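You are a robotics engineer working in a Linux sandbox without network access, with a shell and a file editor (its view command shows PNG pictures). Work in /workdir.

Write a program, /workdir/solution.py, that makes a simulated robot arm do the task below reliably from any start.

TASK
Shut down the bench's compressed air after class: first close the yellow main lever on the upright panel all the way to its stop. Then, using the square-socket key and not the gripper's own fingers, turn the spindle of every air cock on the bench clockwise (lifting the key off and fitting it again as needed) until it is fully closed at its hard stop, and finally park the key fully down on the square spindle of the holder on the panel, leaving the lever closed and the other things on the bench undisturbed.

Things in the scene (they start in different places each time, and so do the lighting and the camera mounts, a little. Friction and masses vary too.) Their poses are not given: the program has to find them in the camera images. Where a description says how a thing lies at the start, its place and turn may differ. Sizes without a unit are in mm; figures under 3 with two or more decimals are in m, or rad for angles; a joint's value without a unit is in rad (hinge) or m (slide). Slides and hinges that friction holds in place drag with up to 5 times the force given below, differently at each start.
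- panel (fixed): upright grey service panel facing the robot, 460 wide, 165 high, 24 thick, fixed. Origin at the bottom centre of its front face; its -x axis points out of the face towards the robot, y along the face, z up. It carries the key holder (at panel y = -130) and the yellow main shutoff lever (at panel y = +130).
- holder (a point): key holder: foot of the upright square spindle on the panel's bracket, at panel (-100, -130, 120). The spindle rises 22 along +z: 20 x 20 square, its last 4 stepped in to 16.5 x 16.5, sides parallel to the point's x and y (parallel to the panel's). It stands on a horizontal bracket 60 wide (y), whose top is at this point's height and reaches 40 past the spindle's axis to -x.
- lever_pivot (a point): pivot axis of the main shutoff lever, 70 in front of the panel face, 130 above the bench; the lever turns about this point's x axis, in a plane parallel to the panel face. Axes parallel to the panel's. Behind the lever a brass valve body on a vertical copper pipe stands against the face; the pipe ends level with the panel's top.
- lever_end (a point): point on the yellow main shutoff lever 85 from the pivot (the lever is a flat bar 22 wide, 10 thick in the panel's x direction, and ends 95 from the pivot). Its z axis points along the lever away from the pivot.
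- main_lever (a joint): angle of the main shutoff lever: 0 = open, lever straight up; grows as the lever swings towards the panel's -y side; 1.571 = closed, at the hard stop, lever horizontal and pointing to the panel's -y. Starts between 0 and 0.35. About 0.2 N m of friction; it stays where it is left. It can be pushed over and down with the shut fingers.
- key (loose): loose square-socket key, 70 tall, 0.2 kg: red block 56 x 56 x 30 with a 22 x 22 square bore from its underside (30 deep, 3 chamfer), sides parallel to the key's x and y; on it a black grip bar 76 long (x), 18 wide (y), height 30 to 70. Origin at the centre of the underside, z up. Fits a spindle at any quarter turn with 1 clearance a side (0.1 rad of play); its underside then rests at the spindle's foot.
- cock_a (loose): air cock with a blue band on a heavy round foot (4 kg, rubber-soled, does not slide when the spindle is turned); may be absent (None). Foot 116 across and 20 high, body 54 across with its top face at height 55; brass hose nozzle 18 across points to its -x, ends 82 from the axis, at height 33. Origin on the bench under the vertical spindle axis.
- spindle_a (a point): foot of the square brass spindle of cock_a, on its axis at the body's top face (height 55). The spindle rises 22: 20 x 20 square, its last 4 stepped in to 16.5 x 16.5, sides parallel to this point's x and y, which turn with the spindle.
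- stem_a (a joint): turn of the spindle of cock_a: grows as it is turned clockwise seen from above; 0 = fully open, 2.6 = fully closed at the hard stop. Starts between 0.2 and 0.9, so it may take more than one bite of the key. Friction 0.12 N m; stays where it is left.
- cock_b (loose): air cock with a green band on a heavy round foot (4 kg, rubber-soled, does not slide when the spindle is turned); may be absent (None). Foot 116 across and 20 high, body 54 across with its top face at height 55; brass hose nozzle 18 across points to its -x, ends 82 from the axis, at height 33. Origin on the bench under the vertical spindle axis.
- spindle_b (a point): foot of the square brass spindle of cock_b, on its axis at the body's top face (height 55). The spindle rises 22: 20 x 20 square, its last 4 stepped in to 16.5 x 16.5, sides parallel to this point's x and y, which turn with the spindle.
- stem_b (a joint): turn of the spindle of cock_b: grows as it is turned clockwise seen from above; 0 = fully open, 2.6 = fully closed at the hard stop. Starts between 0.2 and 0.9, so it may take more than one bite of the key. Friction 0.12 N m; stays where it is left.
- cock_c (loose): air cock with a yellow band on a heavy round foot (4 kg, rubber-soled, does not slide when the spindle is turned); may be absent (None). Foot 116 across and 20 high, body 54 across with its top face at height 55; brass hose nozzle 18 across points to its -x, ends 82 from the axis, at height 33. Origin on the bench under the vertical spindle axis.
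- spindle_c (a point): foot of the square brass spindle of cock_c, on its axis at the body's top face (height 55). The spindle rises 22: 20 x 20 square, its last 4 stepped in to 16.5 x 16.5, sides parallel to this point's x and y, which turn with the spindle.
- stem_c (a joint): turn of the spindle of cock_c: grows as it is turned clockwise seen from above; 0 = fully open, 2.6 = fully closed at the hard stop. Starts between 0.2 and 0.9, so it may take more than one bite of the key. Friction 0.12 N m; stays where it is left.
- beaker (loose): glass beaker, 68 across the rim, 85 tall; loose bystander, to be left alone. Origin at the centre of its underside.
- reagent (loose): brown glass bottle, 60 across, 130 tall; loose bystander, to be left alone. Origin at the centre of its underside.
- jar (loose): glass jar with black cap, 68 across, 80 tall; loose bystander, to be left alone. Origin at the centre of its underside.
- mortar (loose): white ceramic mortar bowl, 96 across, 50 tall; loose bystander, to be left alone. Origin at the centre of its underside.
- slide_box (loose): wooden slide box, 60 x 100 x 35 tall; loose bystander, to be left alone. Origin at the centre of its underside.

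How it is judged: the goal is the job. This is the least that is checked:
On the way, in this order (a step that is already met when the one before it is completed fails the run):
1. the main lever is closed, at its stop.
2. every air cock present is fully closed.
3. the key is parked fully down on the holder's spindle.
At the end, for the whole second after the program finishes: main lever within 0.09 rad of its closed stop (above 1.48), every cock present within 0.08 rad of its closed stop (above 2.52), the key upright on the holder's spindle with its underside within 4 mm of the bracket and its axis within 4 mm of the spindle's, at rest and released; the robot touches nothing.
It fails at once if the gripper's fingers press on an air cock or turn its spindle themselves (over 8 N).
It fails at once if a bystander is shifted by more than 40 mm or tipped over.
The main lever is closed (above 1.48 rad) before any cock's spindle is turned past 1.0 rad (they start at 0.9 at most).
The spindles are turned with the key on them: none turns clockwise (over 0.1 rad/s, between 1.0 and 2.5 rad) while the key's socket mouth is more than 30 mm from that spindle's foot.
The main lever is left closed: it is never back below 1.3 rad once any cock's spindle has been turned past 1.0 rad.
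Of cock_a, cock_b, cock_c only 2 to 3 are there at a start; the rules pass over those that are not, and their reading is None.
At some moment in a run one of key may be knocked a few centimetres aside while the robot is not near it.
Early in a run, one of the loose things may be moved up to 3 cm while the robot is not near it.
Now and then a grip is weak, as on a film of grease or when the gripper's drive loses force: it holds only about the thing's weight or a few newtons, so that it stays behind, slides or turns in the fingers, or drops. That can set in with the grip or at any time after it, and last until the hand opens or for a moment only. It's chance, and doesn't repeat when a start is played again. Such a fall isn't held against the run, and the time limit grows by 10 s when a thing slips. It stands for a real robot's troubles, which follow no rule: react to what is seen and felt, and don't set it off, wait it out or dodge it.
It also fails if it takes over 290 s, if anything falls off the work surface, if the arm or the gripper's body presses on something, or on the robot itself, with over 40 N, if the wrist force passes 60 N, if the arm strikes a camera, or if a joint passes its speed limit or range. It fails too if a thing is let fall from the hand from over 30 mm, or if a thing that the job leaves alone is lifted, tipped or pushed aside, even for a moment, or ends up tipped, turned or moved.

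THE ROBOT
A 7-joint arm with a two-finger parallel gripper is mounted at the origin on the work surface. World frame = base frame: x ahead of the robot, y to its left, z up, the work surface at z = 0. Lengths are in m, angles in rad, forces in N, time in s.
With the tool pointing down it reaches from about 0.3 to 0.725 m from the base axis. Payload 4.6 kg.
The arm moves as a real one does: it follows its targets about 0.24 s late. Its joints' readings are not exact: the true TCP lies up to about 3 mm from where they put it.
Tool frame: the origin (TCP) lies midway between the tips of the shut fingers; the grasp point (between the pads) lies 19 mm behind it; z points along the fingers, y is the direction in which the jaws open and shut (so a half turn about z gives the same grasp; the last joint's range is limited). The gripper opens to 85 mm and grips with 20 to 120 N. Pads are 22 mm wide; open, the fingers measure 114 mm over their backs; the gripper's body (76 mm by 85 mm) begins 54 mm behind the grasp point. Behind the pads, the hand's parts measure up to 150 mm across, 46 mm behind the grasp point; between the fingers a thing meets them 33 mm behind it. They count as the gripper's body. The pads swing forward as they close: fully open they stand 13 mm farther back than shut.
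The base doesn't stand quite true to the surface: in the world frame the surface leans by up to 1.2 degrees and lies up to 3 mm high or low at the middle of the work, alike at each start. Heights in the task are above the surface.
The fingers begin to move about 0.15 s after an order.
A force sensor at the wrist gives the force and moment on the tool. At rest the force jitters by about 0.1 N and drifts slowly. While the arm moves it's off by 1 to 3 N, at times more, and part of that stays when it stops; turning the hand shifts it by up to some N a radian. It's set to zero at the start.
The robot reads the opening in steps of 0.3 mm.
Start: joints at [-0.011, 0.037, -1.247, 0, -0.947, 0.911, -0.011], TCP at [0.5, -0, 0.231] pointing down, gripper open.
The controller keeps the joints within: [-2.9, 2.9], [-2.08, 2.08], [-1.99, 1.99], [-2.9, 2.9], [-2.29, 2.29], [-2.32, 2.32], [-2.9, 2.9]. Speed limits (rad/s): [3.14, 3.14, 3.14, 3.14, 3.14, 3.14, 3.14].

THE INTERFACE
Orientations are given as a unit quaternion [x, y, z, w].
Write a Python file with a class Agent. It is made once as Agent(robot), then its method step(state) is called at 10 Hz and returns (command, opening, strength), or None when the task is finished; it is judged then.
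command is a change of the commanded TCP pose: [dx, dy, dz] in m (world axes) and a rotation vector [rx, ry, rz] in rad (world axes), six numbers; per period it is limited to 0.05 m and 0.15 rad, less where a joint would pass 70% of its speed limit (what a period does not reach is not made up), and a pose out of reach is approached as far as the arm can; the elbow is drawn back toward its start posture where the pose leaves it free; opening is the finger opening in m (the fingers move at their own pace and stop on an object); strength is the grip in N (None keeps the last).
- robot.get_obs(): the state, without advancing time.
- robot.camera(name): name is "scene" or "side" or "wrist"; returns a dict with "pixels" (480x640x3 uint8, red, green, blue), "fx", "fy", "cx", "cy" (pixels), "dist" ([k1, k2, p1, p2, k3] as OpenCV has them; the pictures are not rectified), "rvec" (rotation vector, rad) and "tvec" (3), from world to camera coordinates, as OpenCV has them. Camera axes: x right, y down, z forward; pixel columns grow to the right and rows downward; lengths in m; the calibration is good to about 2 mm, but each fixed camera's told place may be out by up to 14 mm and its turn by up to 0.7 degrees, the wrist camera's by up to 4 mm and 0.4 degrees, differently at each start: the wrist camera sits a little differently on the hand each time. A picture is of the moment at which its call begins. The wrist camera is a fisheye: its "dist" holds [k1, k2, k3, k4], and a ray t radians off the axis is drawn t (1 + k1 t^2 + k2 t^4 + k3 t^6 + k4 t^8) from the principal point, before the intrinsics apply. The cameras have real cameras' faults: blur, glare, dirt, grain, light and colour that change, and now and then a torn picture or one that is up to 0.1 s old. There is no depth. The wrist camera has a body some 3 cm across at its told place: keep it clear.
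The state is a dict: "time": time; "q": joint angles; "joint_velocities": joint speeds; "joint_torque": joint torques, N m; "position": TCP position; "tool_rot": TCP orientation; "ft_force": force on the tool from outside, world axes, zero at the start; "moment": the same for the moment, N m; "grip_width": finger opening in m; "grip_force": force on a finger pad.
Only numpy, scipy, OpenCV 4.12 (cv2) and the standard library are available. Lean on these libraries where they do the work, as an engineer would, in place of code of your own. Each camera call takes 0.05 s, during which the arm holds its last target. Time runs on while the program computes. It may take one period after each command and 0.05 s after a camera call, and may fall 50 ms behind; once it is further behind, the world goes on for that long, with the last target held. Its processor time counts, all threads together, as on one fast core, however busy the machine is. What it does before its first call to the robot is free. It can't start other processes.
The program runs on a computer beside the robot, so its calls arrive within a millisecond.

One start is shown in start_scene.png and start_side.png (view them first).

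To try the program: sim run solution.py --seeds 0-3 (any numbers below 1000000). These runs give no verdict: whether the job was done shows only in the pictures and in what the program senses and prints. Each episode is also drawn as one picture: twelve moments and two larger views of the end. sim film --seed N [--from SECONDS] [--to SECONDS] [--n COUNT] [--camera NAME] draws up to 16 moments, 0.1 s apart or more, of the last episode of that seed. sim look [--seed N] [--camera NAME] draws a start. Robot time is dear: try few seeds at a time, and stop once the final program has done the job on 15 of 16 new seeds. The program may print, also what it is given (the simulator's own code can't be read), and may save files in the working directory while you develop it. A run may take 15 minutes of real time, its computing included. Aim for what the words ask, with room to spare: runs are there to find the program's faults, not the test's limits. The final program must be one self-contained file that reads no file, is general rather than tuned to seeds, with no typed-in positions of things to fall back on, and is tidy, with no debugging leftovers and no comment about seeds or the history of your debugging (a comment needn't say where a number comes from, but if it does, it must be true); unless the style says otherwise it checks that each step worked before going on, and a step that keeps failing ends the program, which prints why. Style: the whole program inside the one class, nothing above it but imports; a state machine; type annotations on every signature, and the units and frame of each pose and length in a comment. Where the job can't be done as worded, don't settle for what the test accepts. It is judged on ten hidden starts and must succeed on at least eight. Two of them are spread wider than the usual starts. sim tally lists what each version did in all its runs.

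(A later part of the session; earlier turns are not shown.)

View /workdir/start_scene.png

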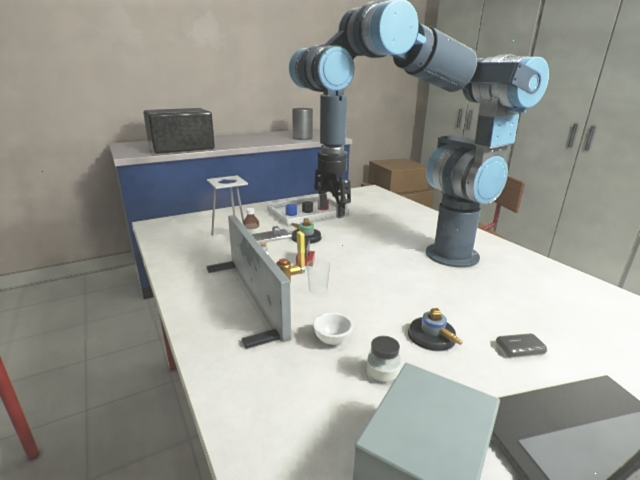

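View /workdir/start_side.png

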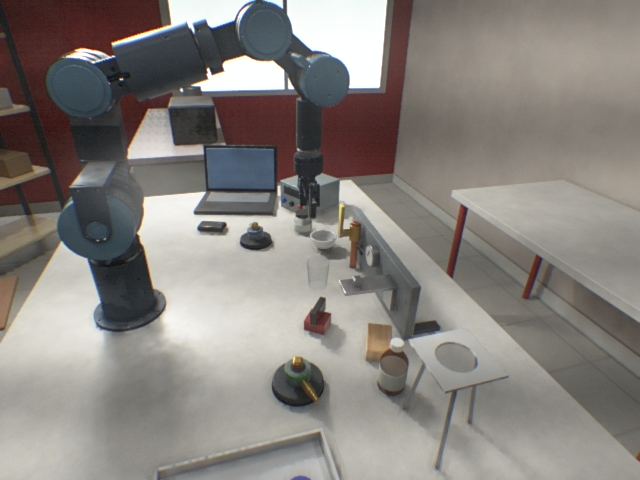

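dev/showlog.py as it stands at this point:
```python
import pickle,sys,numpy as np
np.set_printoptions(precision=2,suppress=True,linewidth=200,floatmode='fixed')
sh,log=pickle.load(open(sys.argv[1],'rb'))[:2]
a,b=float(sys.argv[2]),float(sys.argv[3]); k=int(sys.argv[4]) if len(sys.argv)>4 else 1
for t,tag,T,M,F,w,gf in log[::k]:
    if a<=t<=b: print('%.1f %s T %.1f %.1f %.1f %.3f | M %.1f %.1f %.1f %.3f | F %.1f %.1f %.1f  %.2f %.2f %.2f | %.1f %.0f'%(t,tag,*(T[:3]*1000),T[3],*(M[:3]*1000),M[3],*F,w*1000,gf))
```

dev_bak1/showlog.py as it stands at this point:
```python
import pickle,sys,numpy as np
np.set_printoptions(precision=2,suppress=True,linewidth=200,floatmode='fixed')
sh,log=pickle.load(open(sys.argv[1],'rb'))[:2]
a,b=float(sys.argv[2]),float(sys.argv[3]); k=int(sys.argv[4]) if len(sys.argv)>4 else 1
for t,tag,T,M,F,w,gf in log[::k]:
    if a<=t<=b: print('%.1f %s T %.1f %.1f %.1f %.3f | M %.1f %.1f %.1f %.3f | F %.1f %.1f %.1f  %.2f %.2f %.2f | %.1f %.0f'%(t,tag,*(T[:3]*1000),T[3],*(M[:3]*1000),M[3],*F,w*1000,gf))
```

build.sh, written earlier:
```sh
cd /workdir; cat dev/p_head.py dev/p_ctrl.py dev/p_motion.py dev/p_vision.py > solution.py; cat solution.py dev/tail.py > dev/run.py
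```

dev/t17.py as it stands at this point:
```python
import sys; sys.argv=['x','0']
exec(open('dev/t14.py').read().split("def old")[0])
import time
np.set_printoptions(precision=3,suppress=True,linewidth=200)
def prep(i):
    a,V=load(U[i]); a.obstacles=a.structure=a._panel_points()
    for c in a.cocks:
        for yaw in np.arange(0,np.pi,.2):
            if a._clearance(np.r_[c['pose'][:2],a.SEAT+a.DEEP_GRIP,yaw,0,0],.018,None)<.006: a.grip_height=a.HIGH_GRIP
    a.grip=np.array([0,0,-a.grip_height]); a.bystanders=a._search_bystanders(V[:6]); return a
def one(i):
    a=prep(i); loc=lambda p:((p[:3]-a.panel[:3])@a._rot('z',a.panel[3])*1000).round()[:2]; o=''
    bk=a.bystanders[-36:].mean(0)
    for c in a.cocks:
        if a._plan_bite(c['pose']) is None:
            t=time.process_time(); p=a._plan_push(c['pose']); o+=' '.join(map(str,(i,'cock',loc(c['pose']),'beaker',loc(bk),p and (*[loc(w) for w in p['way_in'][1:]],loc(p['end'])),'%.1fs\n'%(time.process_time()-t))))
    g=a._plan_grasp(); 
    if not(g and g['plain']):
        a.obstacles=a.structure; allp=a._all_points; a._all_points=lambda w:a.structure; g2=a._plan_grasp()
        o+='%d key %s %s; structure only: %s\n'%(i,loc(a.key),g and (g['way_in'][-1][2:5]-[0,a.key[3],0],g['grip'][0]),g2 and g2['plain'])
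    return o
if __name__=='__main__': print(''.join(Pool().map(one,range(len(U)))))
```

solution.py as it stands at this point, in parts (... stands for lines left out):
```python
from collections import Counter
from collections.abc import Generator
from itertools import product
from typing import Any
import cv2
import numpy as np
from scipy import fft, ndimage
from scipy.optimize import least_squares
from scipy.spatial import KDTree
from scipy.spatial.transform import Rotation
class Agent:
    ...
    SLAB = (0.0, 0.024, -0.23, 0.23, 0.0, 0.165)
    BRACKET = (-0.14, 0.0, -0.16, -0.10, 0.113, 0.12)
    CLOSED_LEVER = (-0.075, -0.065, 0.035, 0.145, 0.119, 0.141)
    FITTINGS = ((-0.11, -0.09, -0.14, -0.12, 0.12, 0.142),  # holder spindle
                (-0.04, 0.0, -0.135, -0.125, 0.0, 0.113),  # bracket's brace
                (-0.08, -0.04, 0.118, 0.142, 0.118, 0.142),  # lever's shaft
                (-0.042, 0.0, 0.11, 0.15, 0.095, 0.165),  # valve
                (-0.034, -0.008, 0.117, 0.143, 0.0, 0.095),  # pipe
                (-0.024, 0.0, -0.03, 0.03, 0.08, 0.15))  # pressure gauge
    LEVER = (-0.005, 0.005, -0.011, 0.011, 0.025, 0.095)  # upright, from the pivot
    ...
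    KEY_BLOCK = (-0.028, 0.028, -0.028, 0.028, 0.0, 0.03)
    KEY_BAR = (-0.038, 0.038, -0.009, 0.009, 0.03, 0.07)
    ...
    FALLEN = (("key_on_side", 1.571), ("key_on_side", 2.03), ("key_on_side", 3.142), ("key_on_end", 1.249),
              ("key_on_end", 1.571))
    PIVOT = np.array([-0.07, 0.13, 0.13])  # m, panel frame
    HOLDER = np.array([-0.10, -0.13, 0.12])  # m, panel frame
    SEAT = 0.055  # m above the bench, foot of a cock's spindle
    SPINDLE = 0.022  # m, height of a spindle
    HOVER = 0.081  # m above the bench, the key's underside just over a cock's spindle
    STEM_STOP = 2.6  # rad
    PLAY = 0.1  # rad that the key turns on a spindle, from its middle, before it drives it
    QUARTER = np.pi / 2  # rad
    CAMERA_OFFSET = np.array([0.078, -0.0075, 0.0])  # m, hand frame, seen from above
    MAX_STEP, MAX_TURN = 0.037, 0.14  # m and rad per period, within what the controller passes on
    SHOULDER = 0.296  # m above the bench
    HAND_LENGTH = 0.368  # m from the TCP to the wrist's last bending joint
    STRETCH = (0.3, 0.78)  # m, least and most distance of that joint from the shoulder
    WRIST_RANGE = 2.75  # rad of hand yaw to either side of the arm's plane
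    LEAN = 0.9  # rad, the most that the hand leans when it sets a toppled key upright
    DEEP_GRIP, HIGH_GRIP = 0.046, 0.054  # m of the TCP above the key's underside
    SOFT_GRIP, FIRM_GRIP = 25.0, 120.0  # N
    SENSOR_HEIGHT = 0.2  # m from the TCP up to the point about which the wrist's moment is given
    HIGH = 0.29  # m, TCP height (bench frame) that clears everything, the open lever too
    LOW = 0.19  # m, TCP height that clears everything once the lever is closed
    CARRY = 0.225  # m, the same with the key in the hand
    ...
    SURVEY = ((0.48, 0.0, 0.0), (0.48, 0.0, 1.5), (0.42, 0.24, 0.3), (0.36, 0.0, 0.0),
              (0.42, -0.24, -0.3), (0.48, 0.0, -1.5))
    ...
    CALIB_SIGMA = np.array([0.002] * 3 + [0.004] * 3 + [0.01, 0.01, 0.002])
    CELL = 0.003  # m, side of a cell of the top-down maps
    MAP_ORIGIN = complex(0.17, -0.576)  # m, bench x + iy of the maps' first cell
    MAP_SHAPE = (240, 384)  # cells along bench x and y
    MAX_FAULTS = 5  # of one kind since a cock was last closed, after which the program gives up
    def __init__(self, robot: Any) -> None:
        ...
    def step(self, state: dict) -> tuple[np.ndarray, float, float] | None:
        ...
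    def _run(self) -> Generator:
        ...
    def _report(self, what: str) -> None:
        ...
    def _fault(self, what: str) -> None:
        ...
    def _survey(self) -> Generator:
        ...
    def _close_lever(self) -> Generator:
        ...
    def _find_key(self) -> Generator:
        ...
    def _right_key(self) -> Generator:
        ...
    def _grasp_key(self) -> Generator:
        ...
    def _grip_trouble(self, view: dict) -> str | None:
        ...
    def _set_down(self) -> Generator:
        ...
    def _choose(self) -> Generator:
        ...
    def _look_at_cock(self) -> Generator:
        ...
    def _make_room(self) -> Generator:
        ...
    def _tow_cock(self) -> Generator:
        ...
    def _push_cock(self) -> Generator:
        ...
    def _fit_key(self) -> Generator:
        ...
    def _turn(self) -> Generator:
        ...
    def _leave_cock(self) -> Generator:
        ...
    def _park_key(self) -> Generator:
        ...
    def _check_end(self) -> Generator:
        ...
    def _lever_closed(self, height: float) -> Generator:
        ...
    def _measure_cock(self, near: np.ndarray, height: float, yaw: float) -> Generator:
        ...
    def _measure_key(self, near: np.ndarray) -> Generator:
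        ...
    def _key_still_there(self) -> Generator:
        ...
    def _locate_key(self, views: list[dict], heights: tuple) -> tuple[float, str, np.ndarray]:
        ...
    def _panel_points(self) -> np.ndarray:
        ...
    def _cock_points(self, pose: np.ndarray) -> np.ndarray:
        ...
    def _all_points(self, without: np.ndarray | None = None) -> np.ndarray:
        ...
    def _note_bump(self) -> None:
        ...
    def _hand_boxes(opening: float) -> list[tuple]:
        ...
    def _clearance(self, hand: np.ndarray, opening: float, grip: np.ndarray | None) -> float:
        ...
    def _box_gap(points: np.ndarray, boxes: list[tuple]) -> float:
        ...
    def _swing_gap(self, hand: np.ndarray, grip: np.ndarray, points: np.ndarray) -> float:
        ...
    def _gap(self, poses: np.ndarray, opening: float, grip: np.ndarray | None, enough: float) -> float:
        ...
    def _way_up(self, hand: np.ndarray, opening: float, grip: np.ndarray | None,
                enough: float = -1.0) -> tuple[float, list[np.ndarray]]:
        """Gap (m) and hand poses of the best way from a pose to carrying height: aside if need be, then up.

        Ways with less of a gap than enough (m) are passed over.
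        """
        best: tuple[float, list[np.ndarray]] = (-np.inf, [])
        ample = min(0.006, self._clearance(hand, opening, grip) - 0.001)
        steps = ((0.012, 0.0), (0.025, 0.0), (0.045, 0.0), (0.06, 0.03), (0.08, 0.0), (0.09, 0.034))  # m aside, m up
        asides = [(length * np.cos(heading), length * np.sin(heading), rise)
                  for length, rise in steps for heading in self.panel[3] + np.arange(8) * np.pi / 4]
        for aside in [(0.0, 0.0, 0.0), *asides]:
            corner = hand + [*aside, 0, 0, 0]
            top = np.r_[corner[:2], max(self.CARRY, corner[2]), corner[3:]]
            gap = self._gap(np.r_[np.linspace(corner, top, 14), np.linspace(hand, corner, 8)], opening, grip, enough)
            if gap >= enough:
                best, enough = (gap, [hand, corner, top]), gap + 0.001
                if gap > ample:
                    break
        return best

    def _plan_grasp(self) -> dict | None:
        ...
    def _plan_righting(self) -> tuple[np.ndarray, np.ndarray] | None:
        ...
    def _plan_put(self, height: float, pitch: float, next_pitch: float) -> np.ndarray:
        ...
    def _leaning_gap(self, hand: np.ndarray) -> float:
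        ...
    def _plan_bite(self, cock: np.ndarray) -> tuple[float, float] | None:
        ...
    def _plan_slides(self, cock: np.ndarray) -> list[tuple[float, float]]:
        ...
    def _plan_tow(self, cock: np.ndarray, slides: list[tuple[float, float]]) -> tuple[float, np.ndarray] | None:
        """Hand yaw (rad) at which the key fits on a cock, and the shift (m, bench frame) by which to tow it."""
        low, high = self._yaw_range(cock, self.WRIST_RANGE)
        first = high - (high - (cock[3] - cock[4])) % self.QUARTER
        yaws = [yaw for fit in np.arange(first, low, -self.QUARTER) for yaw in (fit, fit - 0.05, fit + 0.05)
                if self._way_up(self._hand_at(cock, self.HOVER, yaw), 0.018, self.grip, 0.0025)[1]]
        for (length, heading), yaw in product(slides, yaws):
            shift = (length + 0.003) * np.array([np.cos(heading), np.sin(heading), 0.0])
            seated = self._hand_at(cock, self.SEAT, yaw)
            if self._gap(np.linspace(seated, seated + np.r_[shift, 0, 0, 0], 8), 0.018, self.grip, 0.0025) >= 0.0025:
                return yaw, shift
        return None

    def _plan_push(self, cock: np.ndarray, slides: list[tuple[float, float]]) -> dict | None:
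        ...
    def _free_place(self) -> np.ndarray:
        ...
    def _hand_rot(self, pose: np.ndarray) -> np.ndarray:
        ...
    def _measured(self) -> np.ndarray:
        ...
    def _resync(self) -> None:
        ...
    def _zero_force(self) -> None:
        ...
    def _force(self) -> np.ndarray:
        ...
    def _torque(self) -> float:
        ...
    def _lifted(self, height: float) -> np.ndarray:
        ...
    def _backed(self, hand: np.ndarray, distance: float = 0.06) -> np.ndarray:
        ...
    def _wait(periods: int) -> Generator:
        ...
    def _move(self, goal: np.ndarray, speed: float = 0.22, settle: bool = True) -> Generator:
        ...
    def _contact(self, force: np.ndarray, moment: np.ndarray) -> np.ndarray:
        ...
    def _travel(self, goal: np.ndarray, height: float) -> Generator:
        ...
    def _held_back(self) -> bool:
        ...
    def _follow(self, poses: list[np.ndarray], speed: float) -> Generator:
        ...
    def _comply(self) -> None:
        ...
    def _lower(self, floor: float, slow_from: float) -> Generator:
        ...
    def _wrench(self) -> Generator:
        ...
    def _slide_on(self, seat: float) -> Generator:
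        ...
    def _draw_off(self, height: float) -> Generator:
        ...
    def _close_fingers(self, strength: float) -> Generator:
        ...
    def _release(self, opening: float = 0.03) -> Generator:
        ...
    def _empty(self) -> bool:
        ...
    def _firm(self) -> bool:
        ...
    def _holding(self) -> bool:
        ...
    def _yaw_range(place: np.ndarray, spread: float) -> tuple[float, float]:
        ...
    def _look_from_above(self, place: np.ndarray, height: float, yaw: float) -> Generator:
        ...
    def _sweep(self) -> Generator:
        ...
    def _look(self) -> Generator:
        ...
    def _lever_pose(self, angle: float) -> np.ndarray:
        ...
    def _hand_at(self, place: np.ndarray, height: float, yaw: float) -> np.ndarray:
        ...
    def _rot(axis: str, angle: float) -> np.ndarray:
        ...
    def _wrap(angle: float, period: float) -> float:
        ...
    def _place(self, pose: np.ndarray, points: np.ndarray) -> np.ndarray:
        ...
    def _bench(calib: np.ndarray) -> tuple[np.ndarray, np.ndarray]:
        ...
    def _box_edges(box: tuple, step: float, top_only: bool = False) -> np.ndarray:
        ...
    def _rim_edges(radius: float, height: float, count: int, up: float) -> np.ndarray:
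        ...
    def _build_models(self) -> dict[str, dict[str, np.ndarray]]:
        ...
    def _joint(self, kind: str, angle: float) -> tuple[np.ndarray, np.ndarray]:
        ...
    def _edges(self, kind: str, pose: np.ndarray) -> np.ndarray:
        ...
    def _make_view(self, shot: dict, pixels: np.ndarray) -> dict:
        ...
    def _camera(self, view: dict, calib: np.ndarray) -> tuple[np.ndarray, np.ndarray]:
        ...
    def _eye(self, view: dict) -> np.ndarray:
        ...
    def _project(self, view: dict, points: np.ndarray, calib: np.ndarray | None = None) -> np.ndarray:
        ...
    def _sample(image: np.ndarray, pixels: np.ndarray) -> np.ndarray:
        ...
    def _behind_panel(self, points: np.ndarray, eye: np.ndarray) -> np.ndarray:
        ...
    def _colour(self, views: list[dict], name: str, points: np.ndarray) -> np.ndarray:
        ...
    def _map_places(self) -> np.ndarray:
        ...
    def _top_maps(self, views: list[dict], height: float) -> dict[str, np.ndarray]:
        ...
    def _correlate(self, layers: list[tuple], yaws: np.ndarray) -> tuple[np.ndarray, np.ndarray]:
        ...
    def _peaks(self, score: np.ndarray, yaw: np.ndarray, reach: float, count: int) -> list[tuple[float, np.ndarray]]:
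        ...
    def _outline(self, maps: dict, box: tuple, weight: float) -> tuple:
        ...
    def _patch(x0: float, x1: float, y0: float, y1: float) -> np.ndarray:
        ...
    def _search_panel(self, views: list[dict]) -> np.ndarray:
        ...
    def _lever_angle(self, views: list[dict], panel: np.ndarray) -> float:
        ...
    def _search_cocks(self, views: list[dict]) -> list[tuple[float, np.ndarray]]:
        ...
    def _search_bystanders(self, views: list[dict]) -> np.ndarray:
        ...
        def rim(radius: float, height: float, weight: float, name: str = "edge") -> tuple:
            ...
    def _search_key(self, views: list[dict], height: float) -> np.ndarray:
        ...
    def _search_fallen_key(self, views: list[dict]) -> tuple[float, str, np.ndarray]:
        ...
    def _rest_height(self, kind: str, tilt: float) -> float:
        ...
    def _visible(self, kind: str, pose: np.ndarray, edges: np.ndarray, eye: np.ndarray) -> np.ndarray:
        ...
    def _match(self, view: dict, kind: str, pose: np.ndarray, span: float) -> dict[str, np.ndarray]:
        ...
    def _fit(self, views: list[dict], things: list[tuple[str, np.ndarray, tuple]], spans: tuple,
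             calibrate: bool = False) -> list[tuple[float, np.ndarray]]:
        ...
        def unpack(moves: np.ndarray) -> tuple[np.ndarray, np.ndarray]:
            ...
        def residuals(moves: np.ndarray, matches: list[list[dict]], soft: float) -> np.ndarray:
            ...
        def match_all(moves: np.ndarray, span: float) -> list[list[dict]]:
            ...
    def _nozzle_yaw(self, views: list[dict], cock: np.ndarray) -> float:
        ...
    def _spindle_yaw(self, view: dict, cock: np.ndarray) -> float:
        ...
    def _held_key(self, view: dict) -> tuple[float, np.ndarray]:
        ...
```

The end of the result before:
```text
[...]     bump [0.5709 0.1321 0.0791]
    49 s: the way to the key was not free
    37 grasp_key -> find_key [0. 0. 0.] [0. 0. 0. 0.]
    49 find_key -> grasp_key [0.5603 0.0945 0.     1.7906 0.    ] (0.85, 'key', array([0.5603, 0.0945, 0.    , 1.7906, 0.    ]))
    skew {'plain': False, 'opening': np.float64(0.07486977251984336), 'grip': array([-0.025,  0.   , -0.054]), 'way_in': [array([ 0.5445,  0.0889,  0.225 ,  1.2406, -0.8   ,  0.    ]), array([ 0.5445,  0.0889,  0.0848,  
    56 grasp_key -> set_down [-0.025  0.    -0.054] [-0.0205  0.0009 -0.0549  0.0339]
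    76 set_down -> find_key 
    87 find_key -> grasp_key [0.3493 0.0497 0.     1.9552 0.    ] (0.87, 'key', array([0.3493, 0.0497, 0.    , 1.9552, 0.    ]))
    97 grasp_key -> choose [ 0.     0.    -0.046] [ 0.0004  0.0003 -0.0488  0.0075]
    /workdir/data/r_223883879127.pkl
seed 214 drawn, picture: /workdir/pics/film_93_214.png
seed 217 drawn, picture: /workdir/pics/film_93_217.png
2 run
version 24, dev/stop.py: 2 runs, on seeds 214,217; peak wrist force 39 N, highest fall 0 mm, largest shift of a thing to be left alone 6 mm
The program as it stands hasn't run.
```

```bash
cd /workdir && sim run dev/tow.py --seeds 57,102 | cut -c1-200 | tee out.txt; sim tally | tail -2
```

```text
seed 57: ran (187.5 s, 3.75 s of it while the program computed)
  peaks (forces smoothed over 0.04 s; joint_speed as a share of its limit): {'wrist_N': 26.26, 'joint_speed': 0.53}
  printed:
    0 survey -> close_lever [ 0.6235 -0.0291  0.      0.0265  0.3299] calib [ 0.0023 -0.0016 -0.0032 -0.001  -0.0065  0.0068 -0.0063  0.0074  0.0026] cocks [[-0.211, 0.359], [-0.091, -0.201]]
    29 s: lever closed: stop felt, seen at 1.53 rad; 2 cocks to close
    14 close_lever -> find_key 1.533
    29 find_key -> grasp_key [ 0.5285 -0.0245  0.      1.1668  0.    ] (0.85, 'key', array([ 0.5285, -0.0245,  0.    ,  1.1668,  0.    ]))
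    skew {'plain': False, 'opening': np.float64(0.030000000000000197), 'grip': array([ 0.013,  0.   , -0.046]), 'way_in': [array([ 0.5234, -0.0365,  0.225 ,  1.1668,  0.    ,  0.    ]), array([ 0.5234
    32 grasp_key -> set_down [ 0.013  0.    -0.046] [ 0.013  -0.0003 -0.045  -0.0004]
    52 set_down -> find_key 
    64 find_key -> grasp_key [ 0.3276 -0.2243  0.      1.2083  0.    ] (0.8, 'key', array([ 0.3276, -0.2243,  0.    ,  1.2083,  0.    ]))
    74 grasp_key -> choose [ 0.     0.    -0.046] [-0.0011  0.0004 -0.0515  0.0135]
    87 look_at_cock -> fit_key [ 0.5381 -0.2324  0.      1.3     0.3626] sup 0.82 stops 0 bite [ 0.9374 -0.8976] held (0.65, array([-0. ,  0.2,  1.6,  6.9]))
    97 s: the key did not go onto the spindle
    92 fit_key -> look_at_cock at 0.17897637092423357 off [0. 0. 0. 0.]
    97 look_at_cock -> fit_key [ 0.5381 -0.2324  0.      1.3     0.3662] sup 0.82 stops 0 bite [ 0.9338 -0.8977] held (0.72, array([-0. ,  0.1,  1.6,  5.6]))
    98 fit_key -> turn at 0.055 off [-0.1 -0.4  0.  -0.   0. ]
    107 turn -> look_at_cock peakM 0.37
    114 look_at_cock -> fit_key [ 0.5379 -0.2323  0.      1.3     2.0441] sup 0.78 stops 0 bite [ 0.8267 -0.1292] held (0.86, array([ 0.1,  0.1,  0.5, -0.6]))
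    116 fit_key -> turn at 0.055 off [-0.4 -0.1  0.  -0.1  1. ]
    131 turn -> look_at_cock peakM 0.60
    138 s: cock closed: stop felt 1 time(s), stem seen at 2.59 rad
    137 look_at_cock -> choose [ 0.5381 -0.2323  0.      1.3     2.595 ] sup 0.82 stops 1 bite [ 0.8267 -0.1292] held (0.81, array([ 0.1,  0.1,  0. , -1.3]))
    139 look_at_cock -> fit_key [0.4032 0.3251 0.     4.68   0.5578] sup 0.73 stops 0 bite [2.5514 0.1092] held (0.72, array([0.4, 0.3, 1.6, 1.2]))
    142 fit_key -> turn at 0.055 off [ 0.5  0.4  0.  -1.8  0. ]
    155 turn -> look_at_cock peakM 0.89
    166 s: cock closed: stop felt 1 time(s), stem seen at 2.60 rad
    164 look_at_cock -> choose [0.4028 0.3254 0.     4.68   2.6008] sup 0.80 stops 1 bite [2.5514 0.1092] held (0.75, array([ 0.4,  0. ,  0.2, -3.4]))
    166 park_key -> check_end at  off [ 0.3 -0.3  0.  -0.1  0. ]
    186 s: key parked: seen 0.9 mm from the holder's foot; lever seen at 1.50 rad
    180 check_end -> done [ 0.5275 -0.1625  0.12    0.0265  0.    ] (0.78, 'key', array([ 0.5281, -0.1618,  0.12  ,  0.0258,  0.    ]))
    /workdir/data/r_224005953180.pkl
seed 102: ran (169.9 s, 4.8 s of it while the program computed)
  peaks (forces smoothed over 0.04 s; joint_speed as a share of its limit): {'wrist_N': 22.21, 'joint_speed': 0.49}
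  printed:
    0 survey -> close_lever [0.6863 0.0478 0.     0.0344 0.0321] calib [ 0.0018 -0.0018 -0.0004 -0.0006 -0.0022  0.0041 -0.0053  0.0047 -0.0002] cocks [[-0.103, 0.04], [-0.138, -0.246], [-0.178, 0.166
    29 s: lever closed: stop felt, seen at 1.53 rad; 3 cocks to close
    14 close_lever -> find_key 1.532
    29 find_key -> grasp_key [ 0.4296 -0.2211  0.      0.8038  0.    ] (0.9, 'key', array([ 0.4296, -0.2211,  0.    ,  0.8038,  0.    ]))
    45 s: the grip is weak or the key shifted in it
    33 grasp_key -> set_down [ 0.      0.     -0.0573] [-0.002   0.0006 -0.0562  0.005 ]
    45 set_down -> find_key 
    57 find_key -> grasp_key [0.3827 0.0053 0.     0.7344 0.    ] (0.84, 'key', array([0.3827, 0.0053, 0.    , 0.7344, 0.    ]))
    64 grasp_key -> choose [ 0.     0.    -0.054] [-0.0012  0.0006 -0.0583  0.0036]
    75 look_at_cock -> make_room [0.5817 0.083  0.     1.7    0.2393] sup 0.78 stops 0 bite None held (0.67, array([-0.6,  0.1,  0.7, -4.7]))
    77 s: a cock stands too close to the panel's fittings for the key and is slid clear
    77 make_room -> fit_key [-0.0208  0.0098  0.    ]
    77 fit_key -> tow_cock at 0.055 off [0.5 0.1 0.  6.8 0. ]
    90 tow_cock -> look_at_cock 
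    96 look_at_cock -> fit_key [0.5682 0.0895 0.     1.72   0.2204] sup 0.80 stops 0 bite [-1.642  -2.5237] held (0.69, array([ -0.5,   0.2,   0.4, -17.3]))
    98 fit_key -> turn at 0.055 off [ 0.5 -0.2  0.  -1.6  0. ]
    112 turn -> look_at_cock peakM 0.47
    119 look_at_cock -> fit_key [0.5687 0.0897 0.     1.72   0.939 ] sup 0.84 stops 0 bite [-0.7898 -2.4935] held (0.71, array([ 0.8, -0.2,  1.7, -3.5]))
    121 fit_key -> turn at 0.055 off [ 0.3 -0.1  0.   4.5  0. ]
    135 turn -> look_at_cock peakM 0.47
    144 look_at_cock -> fit_key [0.5686 0.0896 0.     1.72   2.4902] sup 0.83 stops 0 bite [-0.7702 -1.28  ] held (0.67, array([ 0.7, -0.1,  1.4, -4. ]))
    147 fit_key -> turn at 0.055 off [ 0.3  0.1  0.  -0.2  0. ]
    160 turn -> look_at_cock peakM 0.87
    168 s: cock closed: stop felt 1 time(s), stem seen at 2.62 rad
    167 look_at_cock -> choose [0.5685 0.0897 0.     1.72   2.6231] sup 0.82 stops 1 bite [-0.7702 -1.28  ] held (0.73, array([ 0.2,  0.1,  0.7, -1.2]))
    /workdir/data/r_224005915054.pkl
seed 57 drawn, picture: /workdir/pics/film_95_57.png
seed 102 drawn, picture: /workdir/pics/film_95_102.png
2 run
version 25, dev/tow.py: 2 runs, on seeds 57,102; peak wrist force 26 N, highest fall 0 mm, largest shift of a thing to be left alone 0 mm
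The program as it stands hasn't run.
```

```bash
cd /workdir && python3 dev/showlog.py data/r_224005953180.pkl 91 98 2
```

```text
91.2 look_at_cock T 478.2 -282.6 225.0 0.793 | M 476.0 -282.0 224.8 0.758 | F 0.8 -0.4 -2.3  0.03 -0.00 0.01 | 15.3 122
91.4 look_at_cock T 478.2 -282.6 225.0 0.793 | M 477.6 -282.7 225.0 0.785 | F 0.5 -0.9 -1.6  0.01 -0.02 -0.00 | 15.3 122
91.6 look_at_cock T 478.2 -282.6 225.0 0.793 | M 478.1 -282.6 225.0 0.791 | F 0.1 -0.7 -1.7  0.02 -0.02 -0.02 | 15.3 122
91.8 look_at_cock T 478.2 -282.6 225.0 0.793 | M 478.2 -282.6 225.0 0.792 | F 0.2 -0.7 -1.6  0.01 -0.02 -0.01 | 15.3 122
92.4 fit_key T 493.2 -270.0 225.0 0.829 | M 478.3 -282.5 225.0 0.793 | F 0.0 -0.9 -1.5  0.01 0.01 -0.01 | 15.3 122
92.6 fit_key T 523.2 -244.9 225.0 0.901 | M 484.2 -277.7 225.1 0.807 | F -0.4 -0.9 -1.8  -0.03 0.06 0.01 | 15.3 122
92.8 fit_key T 538.1 -232.4 225.0 0.937 | M 505.9 -259.9 225.1 0.859 | F 0.5 -0.9 -2.4  0.02 -0.01 0.01 | 15.3 122
93.0 fit_key T 538.1 -232.4 225.0 0.937 | M 528.5 -240.7 224.9 0.914 | F 1.9 -0.3 -2.0  0.06 -0.05 -0.00 | 15.3 122
93.2 fit_key T 538.1 -232.4 225.0 0.937 | M 536.4 -233.8 225.0 0.933 | F 0.5 -0.7 -1.7  0.02 -0.02 -0.01 | 15.3 122
93.4 fit_key T 538.1 -232.4 225.0 0.937 | M 537.8 -232.7 225.1 0.936 | F 0.7 -1.0 -1.9  0.02 -0.01 0.00 | 15.3 122
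93.6 fit_key T 538.1 -232.4 218.2 0.937 | M 538.1 -232.4 225.0 0.937 | F 0.7 -0.8 -1.8  0.03 0.00 -0.00 | 15.3 122
93.8 fit_key T 538.1 -232.4 199.9 0.937 | M 538.2 -232.4 222.7 0.937 | F 0.5 -0.7 -1.7  0.02 -0.02 -0.00 | 15.3 122
94.0 fit_key T 538.1 -232.4 175.9 0.937 | M 538.3 -232.3 210.6 0.937 | F 0.8 -0.5 -1.9  0.02 -0.00 0.01 | 15.3 122
94.2 fit_key T 538.1 -232.4 153.8 0.937 | M 538.4 -232.2 190.5 0.938 | F 1.0 -0.5 -2.0  0.01 0.01 -0.02 | 15.3 122
94.4 fit_key T 538.1 -232.4 210.2 0.937 | M 538.5 -232.1 168.1 0.938 | F -0.5 -5.2 17.2  -0.42 0.36 0.06 | 15.3 124
94.6 fit_key T 538.1 -232.4 210.2 0.937 | M 538.4 -232.4 161.4 0.938 | F 0.6 -3.3 -4.3  -0.49 -0.02 0.02 | 15.3 121
94.8 fit_key T 538.1 -232.4 210.2 0.937 | M 539.3 -233.1 196.4 0.937 | F 0.5 -1.0 -0.6  0.02 -0.01 -0.02 | 15.3 121
95.0 fit_key T 538.1 -232.4 212.3 0.937 | M 538.3 -232.8 207.6 0.937 | F 1.1 -0.8 -1.7  0.03 0.01 -0.01 | 15.3 121
95.2 fit_key T 538.1 -232.4 222.8 0.937 | M 538.0 -232.5 210.1 0.937 | F 1.0 -0.4 -2.4  -0.00 0.02 0.00 | 15.3 121
95.4 fit_key T 538.1 -232.4 225.0 0.937 | M 538.1 -232.3 216.8 0.937 | F 0.9 -1.0 -2.1  0.03 0.01 -0.00 | 15.3 121
95.6 fit_key T 538.1 -232.4 225.0 0.937 | M 538.2 -232.3 223.1 0.937 | F 0.6 -1.0 -1.6  0.02 0.02 -0.01 | 15.3 121
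95.8 fit_key T 538.1 -232.4 225.0 0.937 | M 538.0 -232.2 224.6 0.937 | F 0.4 -0.9 -1.9  0.02 -0.01 -0.01 | 15.3 121
96.0 fit_key T 538.1 -232.4 225.0 0.937 | M 537.9 -232.2 224.8 0.937 | F 0.5 -0.7 -2.0  0.02 -0.01 -0.00 | 15.3 121
96.2 fit_key T 538.1 -232.4 225.0 0.937 | M 538.1 -232.2 224.9 0.937 | F 0.5 -0.8 -1.8  0.01 0.00 -0.01 | 15.3 121
96.4 fit_key T 538.1 -232.4 225.0 0.937 | M 538.2 -232.3 224.9 0.937 | F 0.4 -0.6 -1.9  0.02 -0.02 -0.01 | 15.3 121
96.6 look_at_cock T 534.1 -235.7 225.0 0.928 | M 538.2 -232.4 225.0 0.937 | F 0.5 -0.8 -1.9  0.01 0.00 -0.02 | 15.3 121
96.8 look_at_cock T 508.1 -257.5 225.0 0.865 | M 537.4 -233.0 225.3 0.936 | F 1.4 0.0 -1.8  0.06 -0.04 0.01 | 15.3 121
97.0 look_at_cock T 482.0 -279.3 225.0 0.802 | M 523.4 -244.9 225.2 0.902 | F 0.8 0.1 -1.3  0.06 -0.04 0.00 | 15.3 121
97.2 look_at_cock T 478.0 -282.7 225.0 0.792 | M 498.0 -266.5 225.3 0.840 | F -0.2 -1.1 -1.4  -0.02 0.03 -0.00 | 15.3 122
97.4 look_at_cock T 478.0 -282.7 225.0 0.792 | M 482.4 -279.4 225.2 0.803 | F 0.4 -1.3 -1.2  -0.00 0.04 -0.02 | 15.3 122
97.6 look_at_cock T 478.0 -282.7 225.0 0.792 | M 478.9 -282.1 225.0 0.794 | F 0.9 -0.5 -2.0  0.01 -0.00 -0.01 | 15.3 122
97.8 look_at_cock T 478.0 -282.7 225.0 0.792 | M 478.2 -282.5 225.0 0.793 | F 0.9 -0.7 -2.0  0.01 0.02 0.01 | 15.3 122
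```

```bash
cd /workdir && python3 - <<'E'
def sub(f,a,b,n=1):
    s=open(f).read(); assert s.count(a)>=1,(f,a); open(f,'w').write(s.replace(a,b) if n==0 else s.replace(a,b,n))
c='dev/p_ctrl.py'
sub(c,'''        ample = min(0.006, self._clearance(hand, opening, grip) - 0.001)
''','''        least = enough
        slack = max(0.007 - self._clearance(hand, opening, grip), 0.0)  # a step aside has no more room than its start
''')
sub(c,'''            gap = self._gap(np.r_[np.linspace(corner, top, 14), np.linspace(hand, corner, 8)], opening, grip, enough)
            if gap >= enough:
                best, enough = (gap, [hand, corner, top]), gap + 0.001
                if gap > ample:
                    break
''','''            up = self._gap(np.linspace(corner, top, 14), opening, grip, least)
            if up < least:
                continue
            side = self._gap(np.linspace(hand, corner, 8), opening, grip, max(enough, least - slack))
            if side >= max(enough, least - slack):
                best, least = (min(up, side), [hand, corner, top]), min(up, side + slack) + 0.001
                if least > 0.0065:
                    break
''')
sub(c,'shift = (length + 0.003) * np','shift = (length + 0.007) * np')
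sub(c,'''by which to tow it."""
''','''by which to tow it.

        The shift is a little longer than the slide, since the key leans in the fingers as it pulls.
        """
''')
E
sh dev/build.sh;  awk 'length>120{print FILENAME":"FNR": "$0}' dev/p_*.py; sed -i "s/p=a._plan_push(c\['pose'\])/p=a._plan_push(c['pose'],a._plan_slides(c['pose']))/" dev/t17.py; export OMP_NUM_THREADS=1 OPENBLAS_NUM_THREADS=1; python3 dev/t17.py; sim run solution.py --seeds 220-227 > o220.txt 2>&1; grep -v drawn o220.txt | cut -c1-170; sim tally | tail -1
```

```text
0 cock [-97.  23.] beaker [-118.  -60.] None 2.2s
0 key [-114. -210.] (array([ 0.054, -3.142,  0.   ]), np.float64(-0.013000000000000012)); structure only: False
2 key [-121.   48.] (array([ 0.046, -0.55 , -0.4  ]), np.float64(0.0)); structure only: False
3 key [-97.  62.] (array([ 0.046,  0.   , -0.4  ]), np.float64(0.025000000000000022)); structure only: False
4 key [-172. -119.] (array([ 0.054, -3.142,  0.   ]), np.float64(0.0)); structure only: False
5 key [-116.  107.] (array([ 0.046,  0.   , -0.2  ]), np.float64(0.02500000000000001)); structure only: False
6 key [-115. -203.] (array([0.054, 0.   , 0.   ]), np.float64(0.0)); structure only: False
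8 cock [-87.  40.] beaker [-89. 169.] (array([-123.,   99.]), array([-111.,   99.]), array([-109.,   39.])) 1.9s
11 key [-93. 218.] (array([ 0.046,  0.   , -0.2  ]), np.float64(0.0)); structure only: False
12 key [-208. -151.] (array([ 0.046, -3.142,  0.   ]), np.float64(0.012999999999999979)); structure only: False
14 cock [-103.   40.] beaker [-185.  -53.] (array([-122.,   99.]), array([-110.,   99.]), array([-104.,   45.])) 1.0s
16 cock [-108. -179.] beaker [-145.  -43.] (array([ -48., -200.]), array([ -48., -200.]), array([-133., -201.])) 0.2s
17 cock [-112. -169.] beaker [-81. -56.] (array([ -56., -199.]), array([ -56., -199.]), array([-140., -187.])) 2.1s
18 cock [-107.   52.] beaker [-226.    3.] (array([-91., -10.]), array([-91., -10.]), array([-111.,   19.])) 0.3s
19 cock [-105.  -74.] beaker [-112.  128.] (array([-44., -65.]), array([-44., -65.]), array([-129.,  -61.])) 2.4s
21 key [-180. -203.] (array([ 0.046, -3.142,  0.   ]), np.float64(-0.012999999999999979)); structure only: False
24 cock [-144.  -74.] beaker [-103.    8.] (array([-57., -60.]), array([-82., -60.]), array([-126.,  -55.])) 2.1s
26 key [-116. -204.] (array([ 0.046,  0.   , -0.2  ]), np.float64(0.013000000000000046)); structure only: False
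30 key [-113.    5.] (array([0.046, 0.   , 0.   ]), np.float64(0.01300000000000001)); structure only: False
31 key [-93.   8.] (array([0.046, 0.   , 0.   ]), np.float64(0.013000000000000005)); structure only: False
32 cock [-106.  -98.] beaker [-268. -169.] None 5.5s

seed 220: ran (183.76 s, 6.91 s of it while the program computed)
  peaks (forces smoothed over 0.04 s; joint_speed as a share of its limit): {'wrist_N': 28.31, 'joint_speed': 0.52}
  printed:
    29 s: lever closed: stop felt, seen at 1.54 rad; 3 cocks to close
    110 s: cock closed: stop felt 1 time(s), stem seen at 2.60 rad
    136 s: cock closed: stop felt 1 time(s), stem seen at 2.59 rad
    161 s: cock closed: stop felt 1 time(s), stem seen at 2.59 rad
    182 s: key parked: seen 1.0 mm from the holder's foot; lever seen at 1.53 rad
seed 221: ran (121.75 s, 3.05 s of it while the program computed)
  peaks (forces smoothed over 0.04 s; joint_speed as a share of its limit): {'wrist_N': 16.87, 'joint_speed': 0.5}
  printed:
    29 s: lever closed: stop felt, seen at 1.53 rad; 2 cocks to close
    72 s: cock closed: stop felt 0 time(s), stem seen at 2.60 rad
    99 s: cock closed: stop felt 1 time(s), stem seen at 2.58 rad
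    120 s: key parked: seen 0.7 mm from the holder's foot; lever seen at 1.53 rad
seed 222: ran (144.74 s, 3.44 s of it while the program computed)
  peaks (forces smoothed over 0.04 s; joint_speed as a share of its limit): {'wrist_N': 30.18, 'joint_speed': 0.55}
  printed:
    30 s: lever closed: stop felt, seen at 1.55 rad; 3 cocks to close
    46 s: the grip feels weak
    75 s: cock closed: stop felt 1 time(s), stem seen at 2.60 rad
    99 s: cock closed: stop felt 1 time(s), stem seen at 2.60 rad
    123 s: cock closed: stop felt 1 time(s), stem seen at 2.60 rad
    143 s: key parked: seen 1.0 mm from the holder's foot; lever seen at 1.55 rad
seed 223: ran (114.68 s, 2.48 s of it while the program computed)
  peaks (forces smoothed over 0.04 s; joint_speed as a share of its limit): {'wrist_N': 19.5, 'joint_speed': 0.49}
  printed:
    28 s: lever closed: stop felt, seen at 1.51 rad; 2 cocks to close
    68 s: cock closed: stop felt 1 time(s), stem seen at 2.62 rad
    93 s: cock closed: stop felt 1 time(s), stem seen at 2.59 rad
    113 s: key parked: seen 1.5 mm from the holder's foot; lever seen at 1.50 rad
seed 224: ran (123.13 s, 3.13 s of it while the program computed)
  peaks (forces smoothed over 0.04 s; joint_speed as a share of its limit): {'wrist_N': 32.98, 'joint_speed': 0.54}
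  printed:
    34 s: lever closed: stop felt, seen at 1.55 rad; 2 cocks to close
    74 s: cock closed: stop felt 1 time(s), stem seen at 2.61 rad
    100 s: cock closed: stop felt 1 time(s), stem seen at 2.63 rad
    122 s: key parked: seen 0.4 mm from the holder's foot; lever seen at 1.54 rad
seed 225: ran (146.94 s, 3.24 s of it while the program computed)
  peaks (forces smoothed over 0.04 s; joint_speed as a share of its limit): {'wrist_N': 28.54, 'joint_speed': 0.49}
  printed:
    30 s: lever closed: stop felt, seen at 1.52 rad; 3 cocks to close
    69 s: cock closed: stop felt 1 time(s), stem seen at 2.63 rad
    95 s: cock closed: stop felt 1 time(s), stem seen at 2.63 rad
    125 s: cock closed: stop felt 1 time(s), stem seen at 2.60 rad
    145 s: key parked: seen 0.7 mm from the holder's foot; lever seen at 1.51 rad
seed 226: ran (128.45 s, 3.3 s of it while the program computed)
  peaks (forces smoothed over 0.04 s; joint_speed as a share of its limit): {'wrist_N': 26.2, 'joint_speed': 0.49}
  printed:
    29 s: lever closed: stop felt, seen at 1.54 rad; 2 cocks to close
    41 s: the key has moved
    82 s: cock closed: stop felt 1 time(s), stem seen at 2.62 rad
    107 s: cock closed: stop felt 1 time(s), stem seen at 2.60 rad
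    127 s: key parked: seen 0.3 mm from the holder's foot; lever seen at 1.53 rad
seed 227: stopped at 38.39 s: the force at the wrist passed 60 N (38.39 s, 2.02 s of it while the program computed)
  peaks (forces smoothed over 0.04 s; joint_speed as a share of its limit): {'wrist_N': 60.92, 'joint_speed': 0.49}
  printed:
    28 s: lever closed: stop felt, seen at 1.58 rad; 3 cocks to close
8 run
version 26, solution.py as it stands: 8 runs, on seeds 220-227; peak wrist force 61 N, highest fall 0 mm, largest shift of a thing to be left alone 1 mm
```

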